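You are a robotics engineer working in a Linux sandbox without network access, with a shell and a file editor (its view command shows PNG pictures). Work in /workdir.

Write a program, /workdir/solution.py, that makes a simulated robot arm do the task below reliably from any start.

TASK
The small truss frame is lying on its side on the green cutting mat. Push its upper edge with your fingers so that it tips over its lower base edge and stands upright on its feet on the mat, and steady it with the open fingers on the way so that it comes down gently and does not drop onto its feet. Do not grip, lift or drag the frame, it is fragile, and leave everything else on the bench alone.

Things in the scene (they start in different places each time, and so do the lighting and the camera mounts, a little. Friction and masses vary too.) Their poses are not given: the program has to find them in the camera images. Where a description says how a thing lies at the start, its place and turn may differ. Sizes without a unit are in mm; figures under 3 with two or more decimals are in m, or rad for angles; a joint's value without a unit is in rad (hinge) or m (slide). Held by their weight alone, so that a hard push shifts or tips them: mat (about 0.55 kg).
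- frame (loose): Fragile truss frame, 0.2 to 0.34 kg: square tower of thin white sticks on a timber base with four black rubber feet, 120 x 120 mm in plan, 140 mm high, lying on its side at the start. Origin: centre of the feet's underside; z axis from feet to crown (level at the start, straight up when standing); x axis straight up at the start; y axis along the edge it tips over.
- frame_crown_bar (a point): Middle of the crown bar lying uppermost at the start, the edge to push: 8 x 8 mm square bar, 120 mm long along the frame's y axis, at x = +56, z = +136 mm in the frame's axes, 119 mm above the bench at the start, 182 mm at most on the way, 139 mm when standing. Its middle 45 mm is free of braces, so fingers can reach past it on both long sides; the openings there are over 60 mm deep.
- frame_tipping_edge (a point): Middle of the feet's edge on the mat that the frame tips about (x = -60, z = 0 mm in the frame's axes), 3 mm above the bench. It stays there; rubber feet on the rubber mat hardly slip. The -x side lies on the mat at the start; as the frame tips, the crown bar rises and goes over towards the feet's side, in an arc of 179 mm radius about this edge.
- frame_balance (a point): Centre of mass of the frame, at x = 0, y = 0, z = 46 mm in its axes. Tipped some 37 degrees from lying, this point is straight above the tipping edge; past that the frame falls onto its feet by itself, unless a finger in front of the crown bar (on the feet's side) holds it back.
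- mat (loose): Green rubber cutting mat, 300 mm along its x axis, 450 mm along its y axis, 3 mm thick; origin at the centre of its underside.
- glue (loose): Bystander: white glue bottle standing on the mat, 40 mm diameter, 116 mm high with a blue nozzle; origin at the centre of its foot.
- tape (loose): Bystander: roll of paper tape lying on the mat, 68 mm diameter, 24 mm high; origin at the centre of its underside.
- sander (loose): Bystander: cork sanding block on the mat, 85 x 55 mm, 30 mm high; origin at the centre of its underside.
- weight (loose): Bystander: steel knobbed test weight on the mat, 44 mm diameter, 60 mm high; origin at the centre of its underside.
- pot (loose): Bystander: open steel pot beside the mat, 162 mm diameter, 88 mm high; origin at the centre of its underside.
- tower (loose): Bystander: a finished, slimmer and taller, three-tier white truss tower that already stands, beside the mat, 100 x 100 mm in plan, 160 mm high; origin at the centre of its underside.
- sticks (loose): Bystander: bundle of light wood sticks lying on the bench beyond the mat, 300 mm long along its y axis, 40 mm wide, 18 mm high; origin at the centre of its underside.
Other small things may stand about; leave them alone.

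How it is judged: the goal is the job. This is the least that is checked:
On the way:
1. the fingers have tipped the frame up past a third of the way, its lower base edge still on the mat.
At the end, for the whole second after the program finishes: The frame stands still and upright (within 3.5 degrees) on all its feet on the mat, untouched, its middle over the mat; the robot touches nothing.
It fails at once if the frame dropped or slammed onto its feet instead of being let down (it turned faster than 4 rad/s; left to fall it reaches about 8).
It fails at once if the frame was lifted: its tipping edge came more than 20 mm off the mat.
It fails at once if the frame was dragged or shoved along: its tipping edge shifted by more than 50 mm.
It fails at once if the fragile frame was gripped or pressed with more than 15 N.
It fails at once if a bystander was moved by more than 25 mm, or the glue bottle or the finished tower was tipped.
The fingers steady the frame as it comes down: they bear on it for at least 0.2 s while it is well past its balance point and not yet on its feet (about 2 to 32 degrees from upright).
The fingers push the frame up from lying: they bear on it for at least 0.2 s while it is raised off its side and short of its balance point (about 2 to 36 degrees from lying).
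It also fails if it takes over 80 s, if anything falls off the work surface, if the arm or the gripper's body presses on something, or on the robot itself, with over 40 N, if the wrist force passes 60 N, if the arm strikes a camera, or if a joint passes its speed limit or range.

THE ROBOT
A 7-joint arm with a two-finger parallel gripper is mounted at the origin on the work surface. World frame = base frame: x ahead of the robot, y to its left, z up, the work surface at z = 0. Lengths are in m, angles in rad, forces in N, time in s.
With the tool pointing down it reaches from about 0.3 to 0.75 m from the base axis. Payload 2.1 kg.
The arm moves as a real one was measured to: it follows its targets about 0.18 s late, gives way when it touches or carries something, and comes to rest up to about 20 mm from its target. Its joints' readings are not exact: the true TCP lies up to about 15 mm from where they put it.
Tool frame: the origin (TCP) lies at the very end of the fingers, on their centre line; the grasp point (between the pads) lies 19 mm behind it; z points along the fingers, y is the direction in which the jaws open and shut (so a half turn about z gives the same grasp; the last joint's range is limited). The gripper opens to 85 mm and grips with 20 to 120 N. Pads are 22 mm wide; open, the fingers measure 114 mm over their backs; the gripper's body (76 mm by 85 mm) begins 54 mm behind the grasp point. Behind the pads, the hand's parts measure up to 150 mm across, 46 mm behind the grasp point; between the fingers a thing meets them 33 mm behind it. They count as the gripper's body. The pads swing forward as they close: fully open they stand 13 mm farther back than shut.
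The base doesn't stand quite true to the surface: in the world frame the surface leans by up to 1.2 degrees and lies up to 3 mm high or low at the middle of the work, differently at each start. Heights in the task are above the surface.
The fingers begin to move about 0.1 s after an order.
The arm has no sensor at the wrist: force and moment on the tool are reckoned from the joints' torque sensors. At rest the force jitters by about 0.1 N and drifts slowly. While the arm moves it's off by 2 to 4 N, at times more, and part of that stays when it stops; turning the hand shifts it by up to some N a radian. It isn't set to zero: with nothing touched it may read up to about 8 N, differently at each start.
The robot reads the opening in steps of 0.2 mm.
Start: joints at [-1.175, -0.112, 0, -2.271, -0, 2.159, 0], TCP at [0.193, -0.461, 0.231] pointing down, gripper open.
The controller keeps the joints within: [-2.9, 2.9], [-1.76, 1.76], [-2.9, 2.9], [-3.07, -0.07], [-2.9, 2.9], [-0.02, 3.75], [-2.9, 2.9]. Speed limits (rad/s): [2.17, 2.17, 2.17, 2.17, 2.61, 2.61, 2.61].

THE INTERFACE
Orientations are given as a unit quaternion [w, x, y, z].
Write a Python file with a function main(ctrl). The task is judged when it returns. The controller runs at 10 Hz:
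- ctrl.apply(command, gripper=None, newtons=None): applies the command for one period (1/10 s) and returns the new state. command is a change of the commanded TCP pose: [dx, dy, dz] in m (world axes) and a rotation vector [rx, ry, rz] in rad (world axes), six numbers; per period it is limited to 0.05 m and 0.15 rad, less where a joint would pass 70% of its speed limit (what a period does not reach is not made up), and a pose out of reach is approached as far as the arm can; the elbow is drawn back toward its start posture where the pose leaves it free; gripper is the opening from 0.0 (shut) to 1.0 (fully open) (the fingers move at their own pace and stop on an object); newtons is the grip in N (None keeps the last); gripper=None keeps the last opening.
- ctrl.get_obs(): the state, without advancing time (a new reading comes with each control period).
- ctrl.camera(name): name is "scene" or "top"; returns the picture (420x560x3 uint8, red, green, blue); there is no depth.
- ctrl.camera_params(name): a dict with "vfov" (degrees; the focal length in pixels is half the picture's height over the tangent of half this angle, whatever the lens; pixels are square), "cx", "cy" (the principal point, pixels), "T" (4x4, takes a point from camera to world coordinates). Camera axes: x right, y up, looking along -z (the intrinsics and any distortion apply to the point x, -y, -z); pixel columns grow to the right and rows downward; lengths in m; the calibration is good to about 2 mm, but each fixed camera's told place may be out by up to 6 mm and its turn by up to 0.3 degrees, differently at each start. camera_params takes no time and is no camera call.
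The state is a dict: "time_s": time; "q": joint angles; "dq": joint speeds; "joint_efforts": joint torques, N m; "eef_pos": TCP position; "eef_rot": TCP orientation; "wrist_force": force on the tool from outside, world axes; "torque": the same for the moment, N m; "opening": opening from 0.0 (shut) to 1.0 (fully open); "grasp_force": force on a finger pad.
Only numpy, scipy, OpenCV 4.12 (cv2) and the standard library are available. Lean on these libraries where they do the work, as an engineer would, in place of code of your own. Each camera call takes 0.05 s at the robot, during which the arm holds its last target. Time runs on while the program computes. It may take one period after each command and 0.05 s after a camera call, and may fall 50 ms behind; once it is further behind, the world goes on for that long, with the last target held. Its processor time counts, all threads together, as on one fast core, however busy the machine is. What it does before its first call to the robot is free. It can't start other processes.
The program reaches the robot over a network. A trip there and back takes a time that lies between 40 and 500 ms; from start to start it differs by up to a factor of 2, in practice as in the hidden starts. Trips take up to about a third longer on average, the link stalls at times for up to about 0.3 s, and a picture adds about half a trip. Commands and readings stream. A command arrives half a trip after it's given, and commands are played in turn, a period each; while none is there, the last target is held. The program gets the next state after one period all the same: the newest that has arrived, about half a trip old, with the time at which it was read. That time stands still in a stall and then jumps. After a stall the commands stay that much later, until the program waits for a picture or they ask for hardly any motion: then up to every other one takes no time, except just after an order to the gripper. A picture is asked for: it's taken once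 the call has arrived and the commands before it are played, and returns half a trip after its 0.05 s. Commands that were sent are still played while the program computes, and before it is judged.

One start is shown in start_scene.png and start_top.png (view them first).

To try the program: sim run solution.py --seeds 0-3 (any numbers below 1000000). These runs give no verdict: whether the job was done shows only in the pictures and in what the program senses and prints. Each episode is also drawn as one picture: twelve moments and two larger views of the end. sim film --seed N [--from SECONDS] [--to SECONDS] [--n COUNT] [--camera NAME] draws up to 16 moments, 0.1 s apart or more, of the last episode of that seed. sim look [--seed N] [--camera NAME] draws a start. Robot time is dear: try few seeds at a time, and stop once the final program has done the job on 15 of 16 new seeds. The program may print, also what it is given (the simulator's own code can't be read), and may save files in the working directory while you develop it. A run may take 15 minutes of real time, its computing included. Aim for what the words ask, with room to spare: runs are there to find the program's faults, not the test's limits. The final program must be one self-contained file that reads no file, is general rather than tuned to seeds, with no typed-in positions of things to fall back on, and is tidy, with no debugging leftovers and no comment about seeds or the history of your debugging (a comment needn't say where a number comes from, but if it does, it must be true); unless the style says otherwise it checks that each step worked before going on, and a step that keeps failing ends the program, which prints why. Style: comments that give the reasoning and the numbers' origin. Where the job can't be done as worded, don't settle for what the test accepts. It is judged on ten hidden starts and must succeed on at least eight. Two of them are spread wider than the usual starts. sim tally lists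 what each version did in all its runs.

View /workdir/start_scene.png

View /workdir/start_top.png

```bash
cd /workdir; ls -la; sim --help; sim run --help; sim look --help; sim film --help; nproc; python3 -V
```

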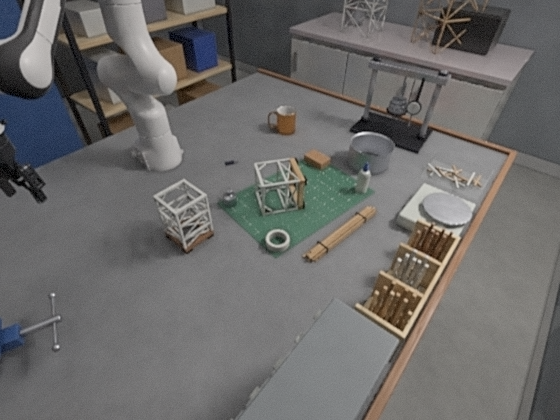

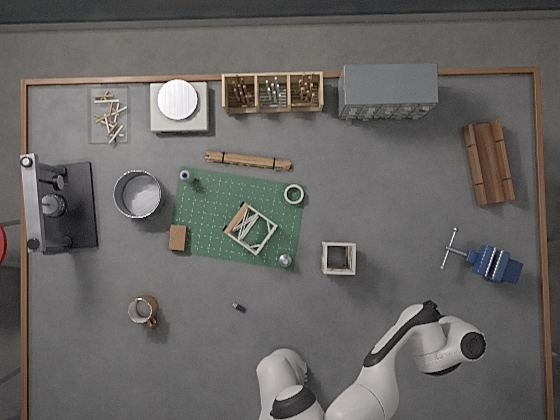

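```text
total 708
drwxr-xr-x  3 agent agent   4096 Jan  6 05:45 .
drwxr-xr-x 23 root  root    4096 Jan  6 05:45 ..
drwxr-xr-x  2 agent agent   4096 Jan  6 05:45 pics
-rw-r--r--  1 agent agent 368945 Jan  1  1970 start_scene.png
-rw-r--r--  1 agent agent 338636 Jan  1  1970 start_top.png
usage: sim [-h] {run,look,film,tally} ...

positional arguments:
  {run,look,film,tally}

options:
  -h, --help            show this help message and exit
usage: sim run [-h] [--seeds SEEDS] [--film] program

positional arguments:
  program

options:
  -h, --help     show this help message and exit
  --seeds SEEDS
  --film
usage: sim look [-h] [--seed SEED] [--camera CAMERA]

options:
  -h, --help       show this help message and exit
  --seed SEED
  --camera CAMERA
usage: sim film [-h] [--seed SEED] [--from START] [--to STOP] [--n N]
                [--camera CAMERA]

options:
  -h, --help       show this help message and exit
  --seed SEED
  --from START
  --to STOP
  --n N
  --camera CAMERA
4
Python 3.13.15
```

```bash
cd /workdir; mkdir -p data; cat > grab.py <<'E'
import numpy as np, pickle, os, time
def main(ctrl):
    o=ctrl.get_obs()
    d={'obs':o}
    for c in ('scene','top'):
        d[c]=[ctrl.camera(c) for _ in range(3)]
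        d[c+'_p']=ctrl.camera_params(c)
    n=len(os.listdir('data'))
    pickle.dump(d,open('data/%d_%d.pkl'%(n,int(abs(d['top_p']['T'][0][3])*1e6)),'wb'))
    print(o,d['scene_p'],d['top_p'],ctrl.get_obs()['time_s'])
E
time sim run grab.py --seeds 0-1; ls data pics; python3 -c "import cv2,scipy,matplotlib"; pip list 2>/dev/null
```

```text
seed 0: ran (3.73 s)
  peaks (forces smoothed over 0.04 s; joint_speed as a share of its limit): {'wrist_N': 0.09, 'joint_speed': 0.0}
  printed:
    {'time_s': 0.0, 'q': array([-1.17501485e+00, -1.11821747e-01,  2.89677533e-05, -2.27371890e+00,
           -2.84724612e-09,  2.15916872e+00,  2.84777255e-05]), 'dq': array([-8.40383236e-04,  5.63865450e-05, -7.31665923e-04,  1.51482460e-04,
            4.32983009e-04,  4.98382149e-04, -2.39526511e-04]), 'joint_efforts': array([ -1.37317567, -27.81924695,  -1.45037067,  24.55495643,
             0.30513526,   3.10811977,   0.04727341]), 'eef_pos': array([ 0.19230665, -0.46021516,  0.23010171]), 'eef_rot': array([-7.54789670e-04,  8.32324179e-01, -5.54287470e-01, -1.13638860e-03]), 'wrist_force': array([ 1.81120874,  1.77928033, -2.87173131]), 'torque': array([ 0.2716192 , -0.16996633,  0.0642331 ]), 'grasp_force': 0.0, 'opening': 0.9988992974238876} {'vfov': 65.25667887756013, 'cx': 277.3682120740974, 'cy': 210.95278450701642, 'T': array([[ 0.79912042, -0.41764048,  0.43241528,  0.98160914],
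           [ 0.60112675,  0.54639208, -0.58318293, -0.55669073],
           [ 0.00729252,  0.72596978,  0.68768794,  0.75595075],
           [ 0.        ,  0.        ,  0.        ,  1.        ]])} {'vfov': 41.8927025556737, 'cx': 277.36347528932896, 'cy': 209.0553830966347, 'T': array([[-0.00736034,  0.99802156, -0.06244038,  0.46138976],
           [-0.99991918, -0.00799287, -0.00988635, -0.02530175],
           [-0.01036587,  0.06236257,  0.99799973,  1.9351884 ],
           [ 0.        ,  0.        ,  0.        ,  1.        ]])} 2.2917
seed 1: ran (3.05 s)
  peaks (forces smoothed over 0.04 s; joint_speed as a share of its limit): {'wrist_N': 0.06, 'joint_speed': 0.0}
  printed:
    {'time_s': 0.0, 'q': array([-1.17499675e+00, -1.11800239e-01,  3.33310670e-06, -2.27373373e+00,
            5.17594006e-06,  2.15921554e+00, -7.72507967e-06]), 'dq': array([-0.00094701,  0.00037156,  0.00095952,  0.00085114,  0.00063312,
            0.00035111,  0.00039229]), 'joint_efforts': array([  1.09874791, -26.92500418,   1.05791193,  22.48564716,
             0.64173605,   2.33904695,  -0.06644305]), 'eef_pos': array([ 0.19230618, -0.46022035,  0.23008837]), 'eef_rot': array([-7.54890933e-04,  8.32331378e-01, -5.54276673e-01, -1.13002416e-03]), 'wrist_force': array([-0.20521782, -2.90964482, -0.77325363]), 'torque': array([-0.01116045, -0.00060163, -0.03737263]), 'grasp_force': 0.0, 'opening': 0.9988992974238876} {'vfov': 65.25667887756013, 'cx': 277.3682120740974, 'cy': 210.95278450701642, 'T': array([[ 0.8089249 , -0.38029302,  0.44835   ,  0.99645013],
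           [ 0.58785052,  0.53422834, -0.60747991, -0.5711236 ],
           [-0.00850091,  0.75496841,  0.65570606,  0.71631577],
           [ 0.        ,  0.        ,  0.        ,  1.        ]])} {'vfov': 41.8927025556737, 'cx': 277.36347528932896, 'cy': 209.0553830966347, 'T': array([[-2.05311801e-02,  9.98481896e-01, -5.11113960e-02,
             4.74717064e-01],
           [-9.99788576e-01, -2.05620259e-02, -7.76972519e-05,
             8.63914739e-03],
           [-1.12853315e-03,  5.10989946e-02,  9.98692955e-01,
             1.95609607e+00],
           [ 0.00000000e+00,  0.00000000e+00,  0.00000000e+00,
             1.00000000e+00]])} 1.6667
2 run
data:
0_474717.pkl
1_461389.pkl

pics:

real	0m8.882s
user	0m0.035s
sys	0m0.004s
Traceback (most recent call last):
  File "<string>", line 1, in <module>
    import cv2,scipy,matplotlib
ModuleNotFoundError: No module named 'matplotlib'
```

```bash
cd /workdir; sim run grab.py --seeds 2-9 | grep -E "^seed"; ls -la data pics; sim look --seed 3; sim look --seed 3 --camera foo; cat > zoom.py <<'E'
import pickle,glob,cv2,numpy as np
rows=[]
fs=sorted(glob.glob('data/*.pkl'))
def proj(p,X):
    T=p['T'];c=(X-T[:3,3])@T[:3,:3];f=210/np.tan(np.radians(p['vfov'])/2)
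    return np.array([p['cx']+f*c[0]/-c[2],p['cy']-f*c[1]/-c[2]])
for cam in('top','scene'):
  t=[]
  for f in fs:
    d=pickle.load(open(f,'rb'))
    im=np.mean(d[cam],0).astype(np.uint8)
    u,v=proj(d[cam+'_p'],np.array([.52,0.05,0.03])).astype(int)
    t.append(cv2.resize(im[v-80:v+80,u-110:u+110],None,fx=2.2,fy=2.2,interpolation=cv2.INTER_CUBIC))
  while len(t)%4:t.append(t[0]*0)
  cv2.imwrite(cam+'.png',np.vstack([np.hstack(t[i:i+4]) for i in range(0,len(t),4)])[...,::-1])
E
python3 zoom.py
```

View /workdir/top.png

View /workdir/scene.png

```text
seed 2: ran (3.18 s)
seed 3: ran (3.45 s)
seed 4: ran (2.9 s)
seed 5: ran (3.43 s)
seed 6: ran (3.49 s)
seed 7: ran (2.97 s)
seed 8: ran (3.38 s)
seed 9: ran (3.26 s)
data:
total 41368
drwxr-xr-x 2 agent agent    4096 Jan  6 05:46 .
drwxr-xr-x 4 agent agent    4096 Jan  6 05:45 ..
-rw-r--r-- 1 agent agent 4235117 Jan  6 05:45 0_474717.pkl
-rw-r--r-- 1 agent agent 4235117 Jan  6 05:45 1_461389.pkl
-rw-r--r-- 1 agent agent 4235117 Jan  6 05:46 2_467872.pkl
-rw-r--r-- 1 agent agent 4235117 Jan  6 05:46 3_446689.pkl
-rw-r--r-- 1 agent agent 4235117 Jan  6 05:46 4_428797.pkl
-rw-r--r-- 1 agent agent 4235117 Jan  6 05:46 5_454812.pkl
-rw-r--r-- 1 agent agent 4235117 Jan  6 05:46 6_423274.pkl
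-rw-r--r-- 1 agent agent 4235117 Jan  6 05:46 7_479919.pkl
-rw-r--r-- 1 agent agent 4235117 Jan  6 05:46 8_487220.pkl
-rw-r--r-- 1 agent agent 4235117 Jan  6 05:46 9_508730.pkl

pics:
total 8
drwxr-xr-x 2 agent agent 4096 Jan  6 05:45 .
drwxr-xr-x 4 agent agent 4096 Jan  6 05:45 ..
picture: /workdir/pics/look_1.png
refused: cameras: scene, top
```

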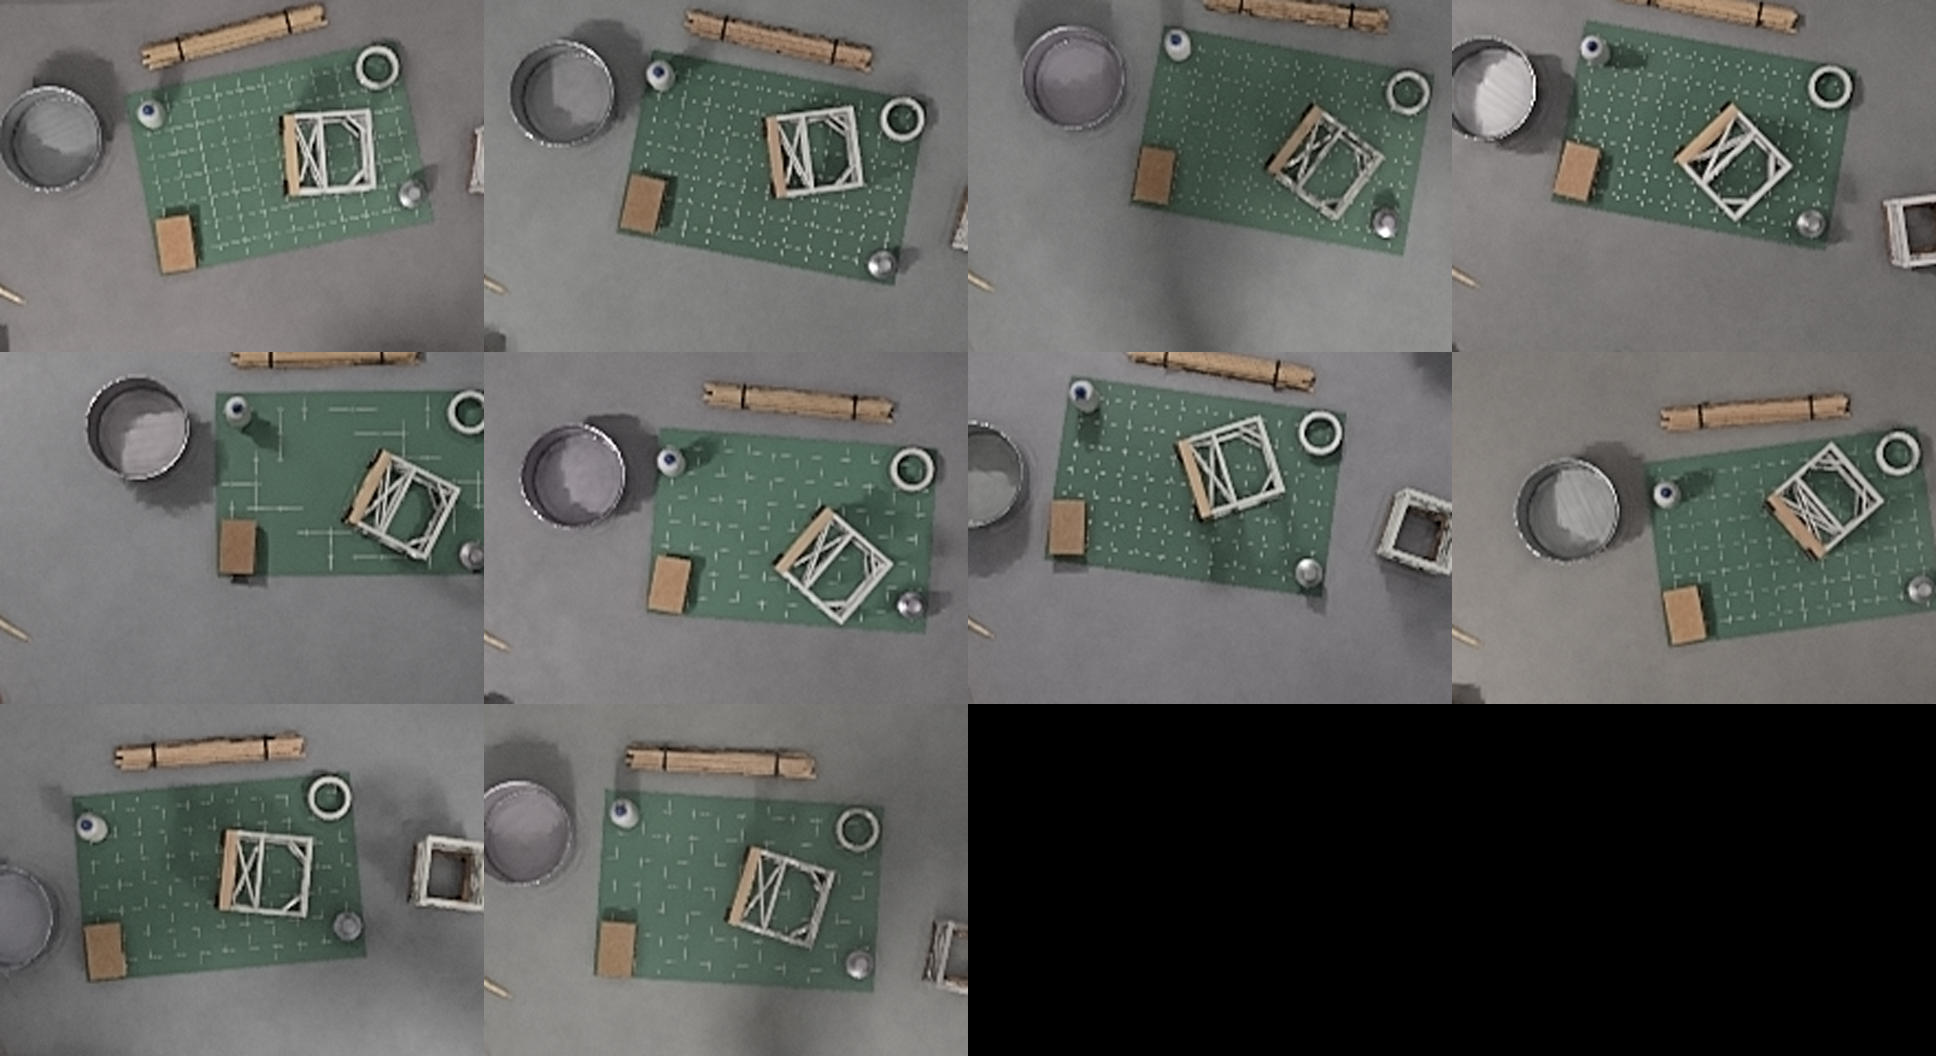

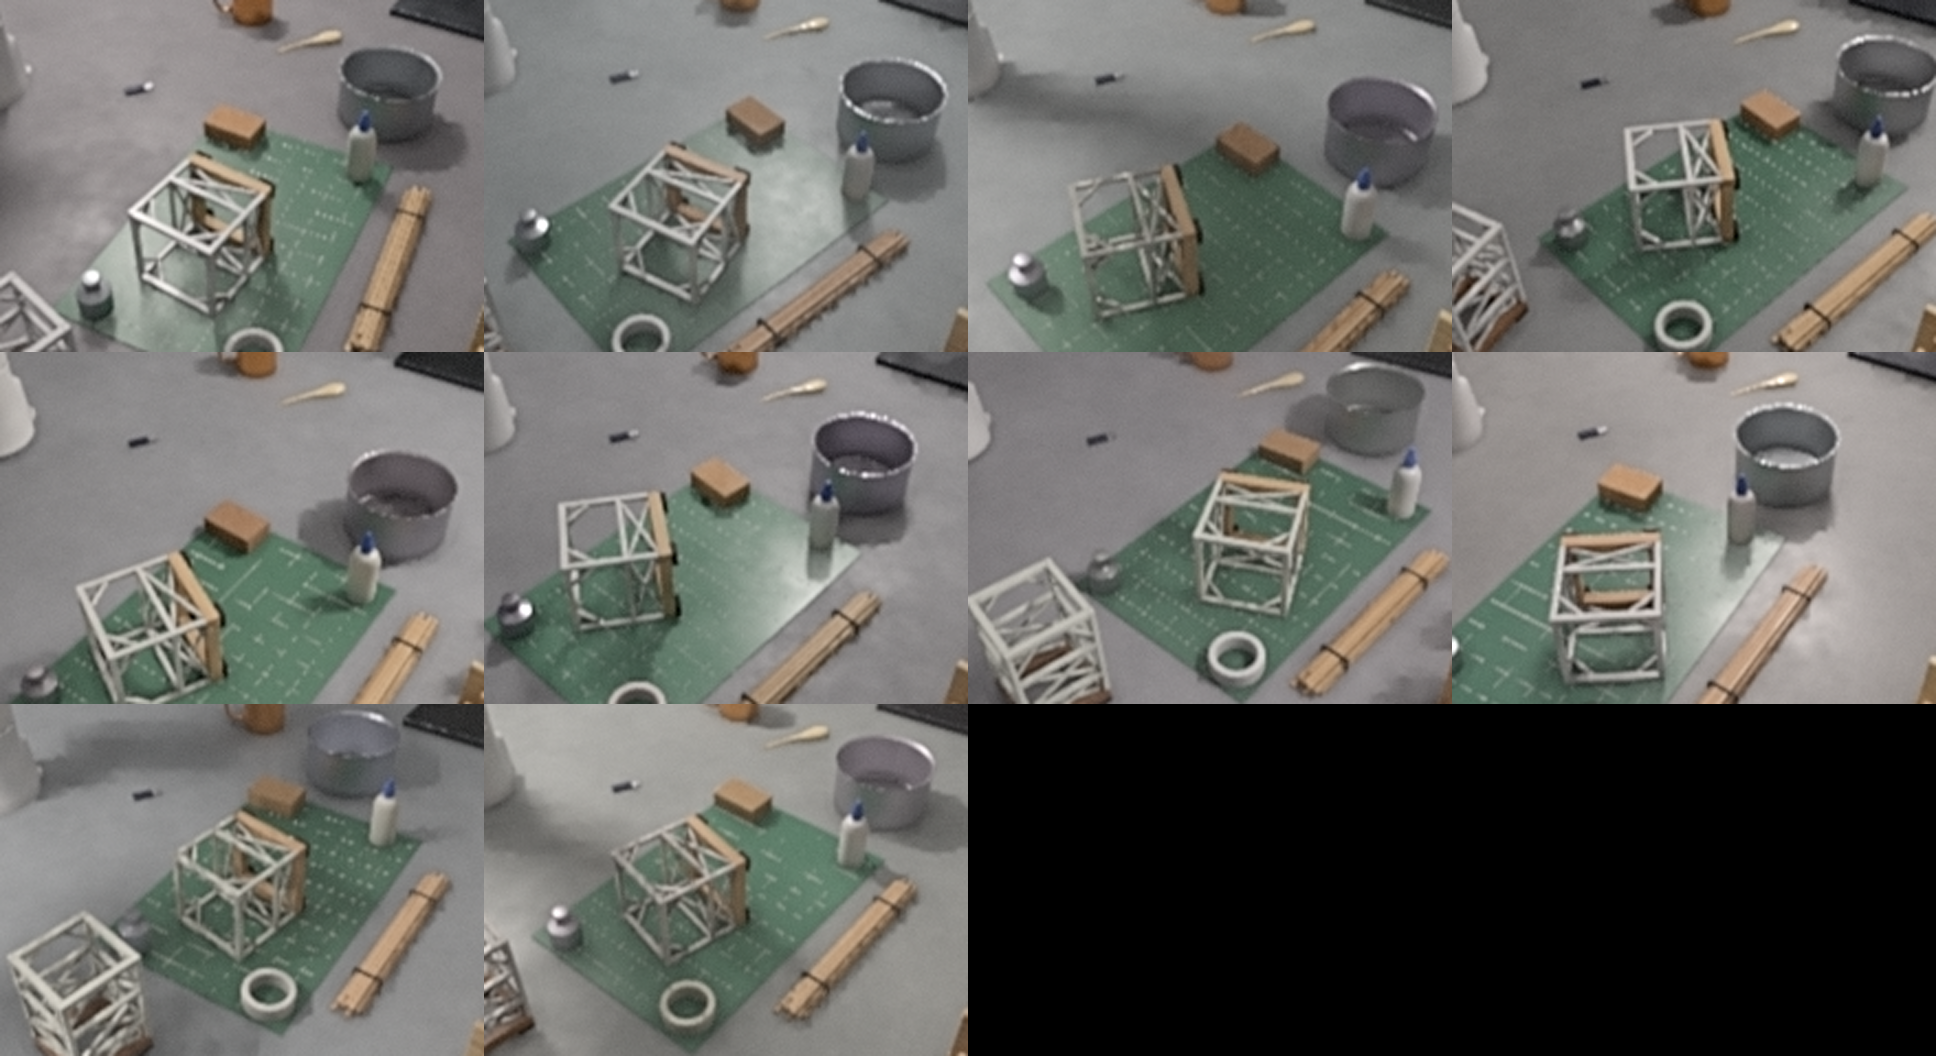

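```bash
cd /workdir; cat > z2.py <<'E'
import pickle,glob,cv2,numpy as np
fs=sorted(glob.glob('data/*.pkl'))
def proj(p,X):
    T=p['T'];c=(X-T[:3,3])@T[:3,:3];f=210/np.tan(np.radians(p['vfov'])/2)
    return np.array([p['cx']+f*c[0]/-c[2],p['cy']-f*c[1]/-c[2]])
t=[]
for i,cam,(a,b) in [(0,'scene',(200,230)),(5,'scene',(135,205)),(7,'scene',(160,255)),(0,'top',(328,152)),(5,'top',(350,210)),(8,'top',(268,170))]:
    d=pickle.load(open(fs[i],'rb'))
    im=np.mean(d[cam],0).astype(np.uint8)
    u,v=proj(d[cam+'_p'],np.array([.52,0.05,0.03])).astype(int)
    u=int(u-110+a/2.2);v=int(v-80+b/2.2)
    t.append(cv2.resize(im[v-40:v+40,u-40:u+40],None,fx=8,fy=8,interpolation=cv2.INTER_CUBIC))
cv2.imwrite('z.png',np.vstack([np.hstack(t[:3]),np.hstack(t[3:])])[...,::-1])
E
python3 z2.py
```

View /workdir/z.png

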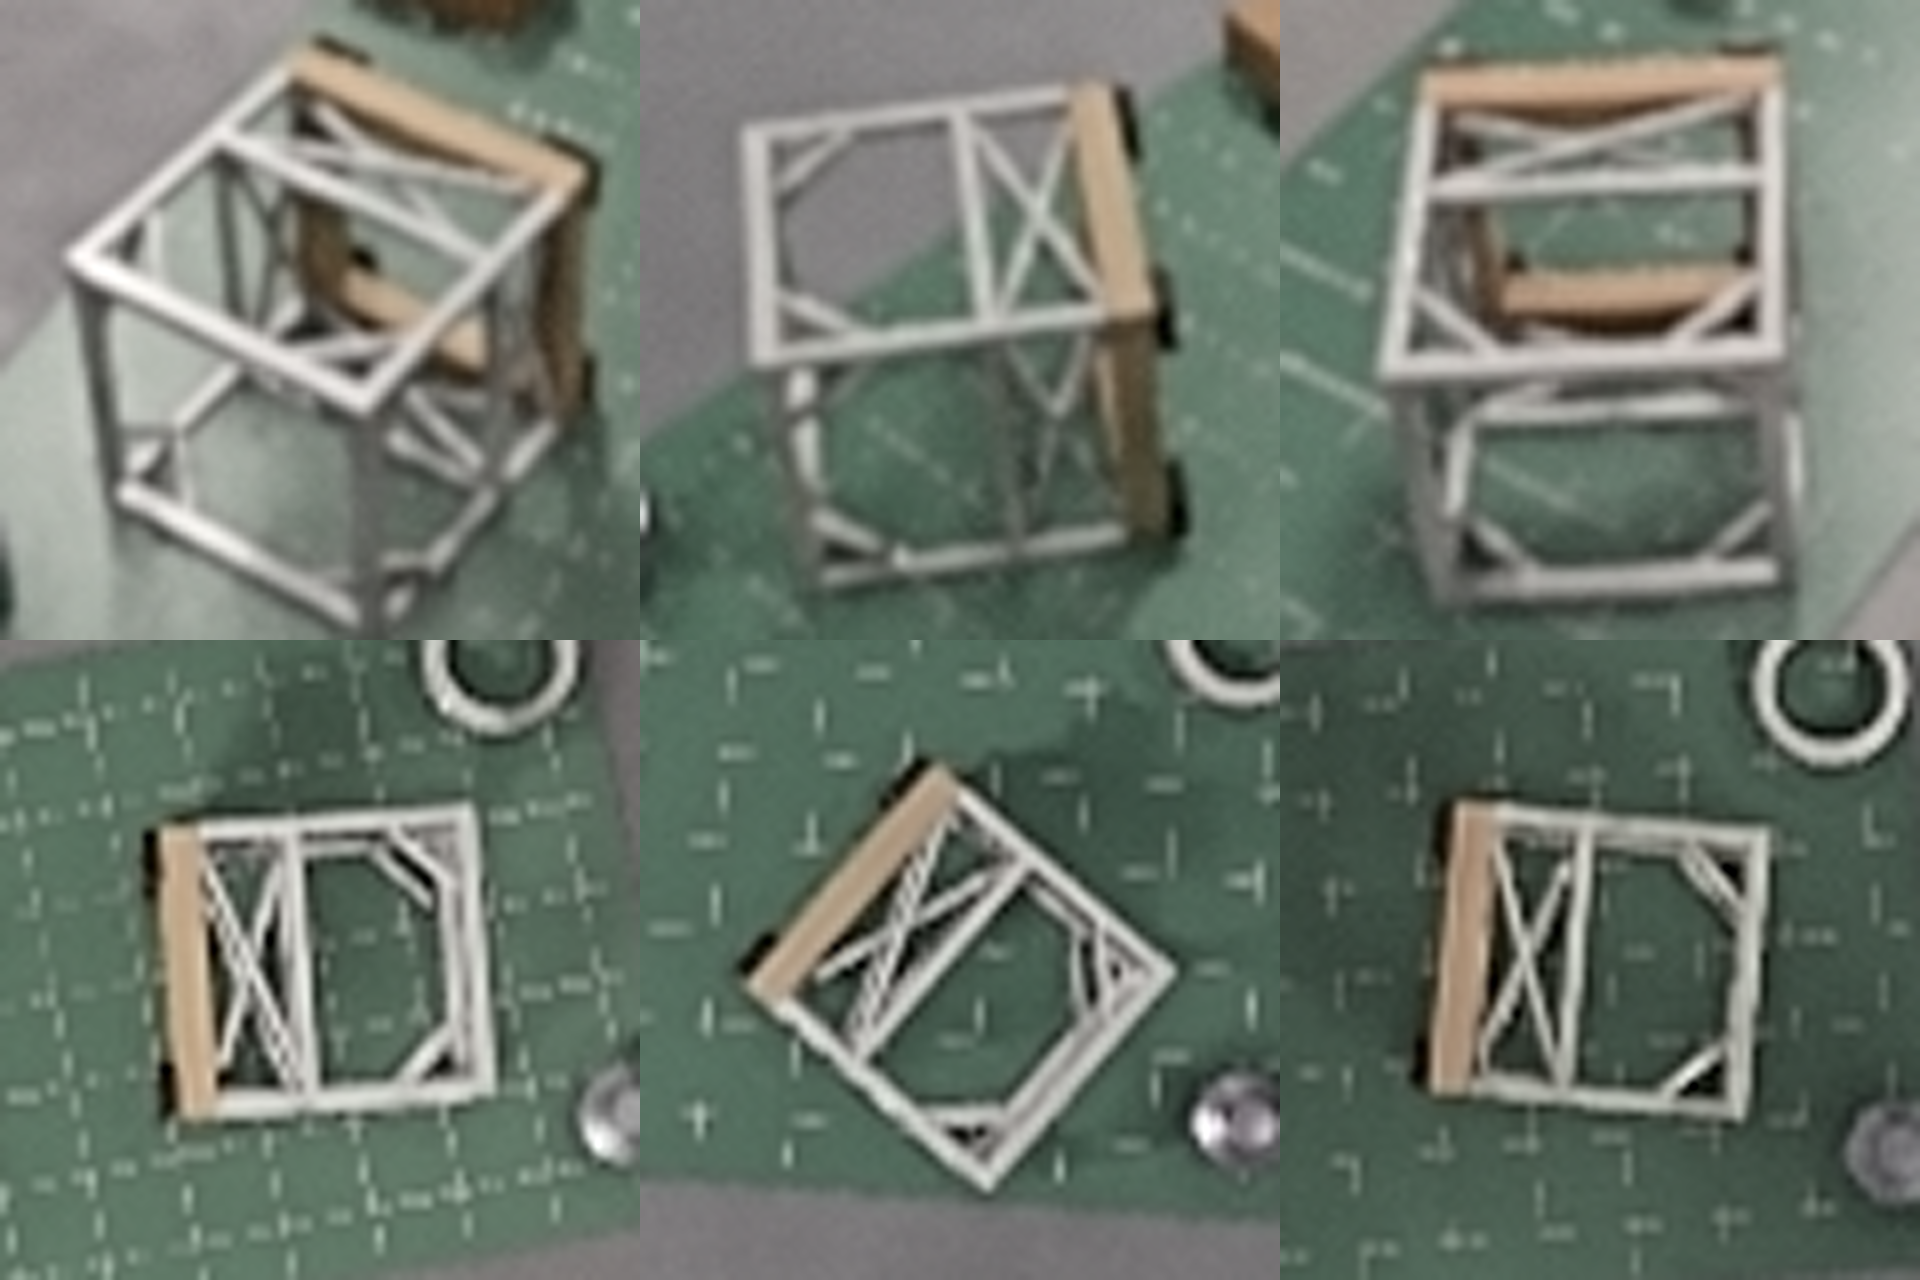

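```bash
cd /workdir; cat > vis.py <<'E'
import cv2, numpy as np
from scipy.ndimage import map_coordinates
from scipy.optimize import minimize, least_squares
from scipy.spatial.transform import Rotation
UP=np.array([0,0,1.])
class Camera:
    def __init__(s,p):
        s.f=210/np.tan(np.radians(p['vfov'])/2); s.c=np.array([p['cx'],p['cy']]); T=np.asarray(p['T'])
        s.R=T[:3,:3]*[1,-1,-1]; s.o=T[:3,3]
    def project(s,X):
        c=(X-s.o)@s.R
        return s.c+s.f*c[...,:2]/c[...,2:]
    def on_plane(s,px,z):
        px=np.asarray(px,float)
        d=np.concatenate([(px-s.c)/s.f,np.ones(px.shape[:-1]+(1,))],-1)@s.R.T
        return s.o+d*((z-s.o[2])/d[...,2:])
def sample(im,px):
    return map_coordinates(im,[px[...,1],px[...,0]],order=1,mode='nearest')
def line(a,b,step=5):
    a,b=np.array(a,float),np.array(b,float)
    return np.linspace(a,b,int(np.linalg.norm(b-a)/step)+1)
def face(x):
    L=[line((x,-56,136),(x,56,136)),line((x,-52,59),(x,52,59))]
    for s in(-1,1):
        L+=[line((x,56*s,24),(x,56*s,136)),line((x,28*s,132),(x,52*s,108),8),line((x,-48*s,24),(x,48*s,55),10)]
    return np.vstack(L)/1000
STICKS=face(58)
TIMBER=np.vstack([line((60,-55,z),(60,55,z)) for z in(9,15)])/1000
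def place(P,edge,yaw,tilt=0):
    u=np.array([np.cos(yaw),np.sin(yaw),0]); 
    ex=UP*np.cos(tilt)+u*np.sin(tilt); ez=-u*np.cos(tilt)+UP*np.sin(tilt)
    return edge+(P+[.06,0,0])@np.array([ex,np.cross(ez,ex),ez])
def features(im,s):
    im=im.astype(np.float32); w=im.min(2); t=im[...,0]-im[...,2]
    G=lambda a,s:cv2.GaussianBlur(a,(0,0),s)
    return G(w,s)-G(w,3*s),G(t,s)-G(t,3*s+1)
def score(cam,F,S,T,shift=0):
    return sample(F[0],cam.project(S)+shift).mean(-1)+.5*sample(F[1],cam.project(T)+shift).mean(-1)
def mat(im,cam):
    f=cv2.GaussianBlur(im.astype(np.float32),(0,0),1)
    g=(f[...,1]-np.maximum(f[...,0],f[...,2]))/(f[...,1]+10)>.08
    g=cv2.morphologyEx(g.astype(np.uint8),cv2.MORPH_OPEN,np.ones((3,3)))
    g=cv2.morphologyEx(g,cv2.MORPH_CLOSE,np.ones((7,7)))
    c=max(cv2.findContours(g,cv2.RETR_EXTERNAL,cv2.CHAIN_APPROX_SIMPLE)[0],key=cv2.contourArea)
    return cv2.convexHull(cam.on_plane(c[:,0],.003)[:,:2].astype(np.float32))
def find(ims,cams):
    hull=mat(ims['top'],cams['top'])
    lo,hi=hull[:,0].min(0),hull[:,0].max(0)
    g=np.array([(x,y,.003) for x in np.arange(lo[0],hi[0],.006) for y in np.arange(lo[1],hi[1],.006) if cv2.pointPolygonTest(hull,(x,y),True)>.02])
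    F=features(ims['top'],1.3); best=(-1e9,)
    for yaw in np.radians(np.arange(0,360,5)):
        sc=score(cams['top'],F,g[:,None]+place(STICKS[::2],0,yaw),g[:,None]+place(TIMBER[::3],0,yaw))
        i=sc.argmax()
        if sc[i]>best[0]:best=(sc[i],g[i],yaw)
    _,e,yaw=best; out={}
    for n in cams:
        F=features(ims[n],.8)
        S,T=place(STICKS,e,yaw),place(TIMBER,e,yaw)
        sh=np.mgrid[-10:10.1:.5,-10:10.1:.5].reshape(2,-1).T
        s0=sh[score(cams[n],F,S,T,sh[:,None]).argmax()]
        ctr=S.mean(0)
        def pts(a):
            S,T=place(STICKS,e,yaw+a),place(TIMBER,e,yaw+a); d=ctr-S.mean(0); return S+d,T+d
        x0=np.r_[s0,0]
        r=minimize(lambda p:-score(cams[n],F,*pts(p[2]/30),p[:2]),x0,method='Nelder-Mead',options=dict(initial_simplex=np.vstack([x0,x0+np.eye(3)*.7]),xatol=.02,fatol=.01))
        out[n]=(cams[n].project(ctr)+r.x[:2],yaw+r.x[2]/30,-r.fun,cams[n].project(np.vstack(pts(r.x[2]/30)))+r.x[:2])
    r=least_squares(lambda X:np.concatenate([cams[n].project(X)-out[n][0] for n in cams]),ctr)
    yaw=np.mean([out[n][1] for n in cams])
    return r.x-place(STICKS,0,yaw).mean(0),yaw,out,r.fun,best[0]
if __name__=='__main__':
    import pickle,glob,time
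    t=[]
    for f in sorted(glob.glob('data/*.pkl')):
        d=pickle.load(open(f,'rb')); cams={n:Camera(d[n+'_p']) for n in('top','scene')}; ims={n:d[n][0] for n in cams}
        t0=time.time(); e,yaw,out,res,b=find(ims,cams)
        print(f,e.round(4),[ (round(np.degrees(o[1]),1),round(o[2],1)) for o in out.values()],res.round(1),round(b,1),round(time.time()-t0,2))
        for n in cams:
            u,v=out[n][0].astype(int)-[35,28]; im=cv2.resize(ims[n][v:v+70,u:u+70],None,fx=6,fy=6,interpolation=cv2.INTER_CUBIC)
            for p in out[n][3]: cv2.circle(im,tuple(((p-[u,v]+.5)*6).astype(int)),1,(255,0,0),-1)
            t.append(im)
    cv2.imwrite('z.png',np.vstack([np.hstack(t[i:i+4]) for i in range(0,12,4)])[...,::-1])
E
python3 vis.py
```

View /workdir/z.png

```text
data/0_474717.pkl [ 0.5511 -0.0111 -0.0112] [(np.float64(92.6), np.float64(40.1)), (np.float64(92.5), np.float64(30.4))] [ 0.4  0.4  0.4 -0. ] 38.9 1.49
data/1_461389.pkl [ 0.5437 -0.0151  0.0133] [(np.float64(96.9), np.float64(42.7)), (np.float64(97.1), np.float64(27.6))] [ 0.9  0.9  1.  -0.1] 38.5 1.4
data/2_467872.pkl [ 0.5822 -0.0685  0.0093] [(np.float64(54.4), np.float64(24.1)), (np.float64(54.0), np.float64(14.3))] [ 0.8  0.8  0.9 -0.1] 23.1 1.33
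data/3_446689.pkl [0.5901 0.0409 0.0094] [(np.float64(44.9), np.float64(44.3)), (np.float64(45.1), np.float64(30.2))] [ 0.4  0.5  0.6 -0.1] 42.3 1.46
data/4_428797.pkl [ 0.5933 -0.1282  0.0036] [(np.float64(64.2), np.float64(36.9)), (np.float64(65.1), np.float64(28.6))] [-0.4 -0.4 -0.4  0. ] 38.3 1.34
data/5_454812.pkl [ 0.5084 -0.0608 -0.0012] [(np.float64(48.1), np.float64(39.9)), (np.float64(48.8), np.float64(26.5))] [ 0.4  0.4  0.4 -0. ] 36.6 1.51
data/6_423274.pkl [0.5851 0.0864 0.0142] [(np.float64(109.9), np.float64(39.9)), (np.float64(109.4), np.float64(32.0))] [ 0.2  0.3  0.3 -0. ] 38.0 1.51
data/7_479919.pkl [ 0.5101 -0.0955  0.0127] [(np.float64(129.4), np.float64(36.4)), (np.float64(129.8), np.float64(32.2))] [ 0.8  0.7  0.8 -0.1] 36.9 2.05
data/8_487220.pkl [ 0.5405  0.0897 -0.0022] [(np.float64(86.0), np.float64(38.3)), (np.float64(86.5), np.float64(22.5))] [-0.6 -0.7 -0.8  0. ] 35.1 1.77
data/9_508730.pkl [0.5196 0.0346 0.0098] [(np.float64(74.1), np.float64(31.4)), (np.float64(73.3), np.float64(21.7))] [-0.3 -0.4 -0.4  0. ] 28.0 1.47
```

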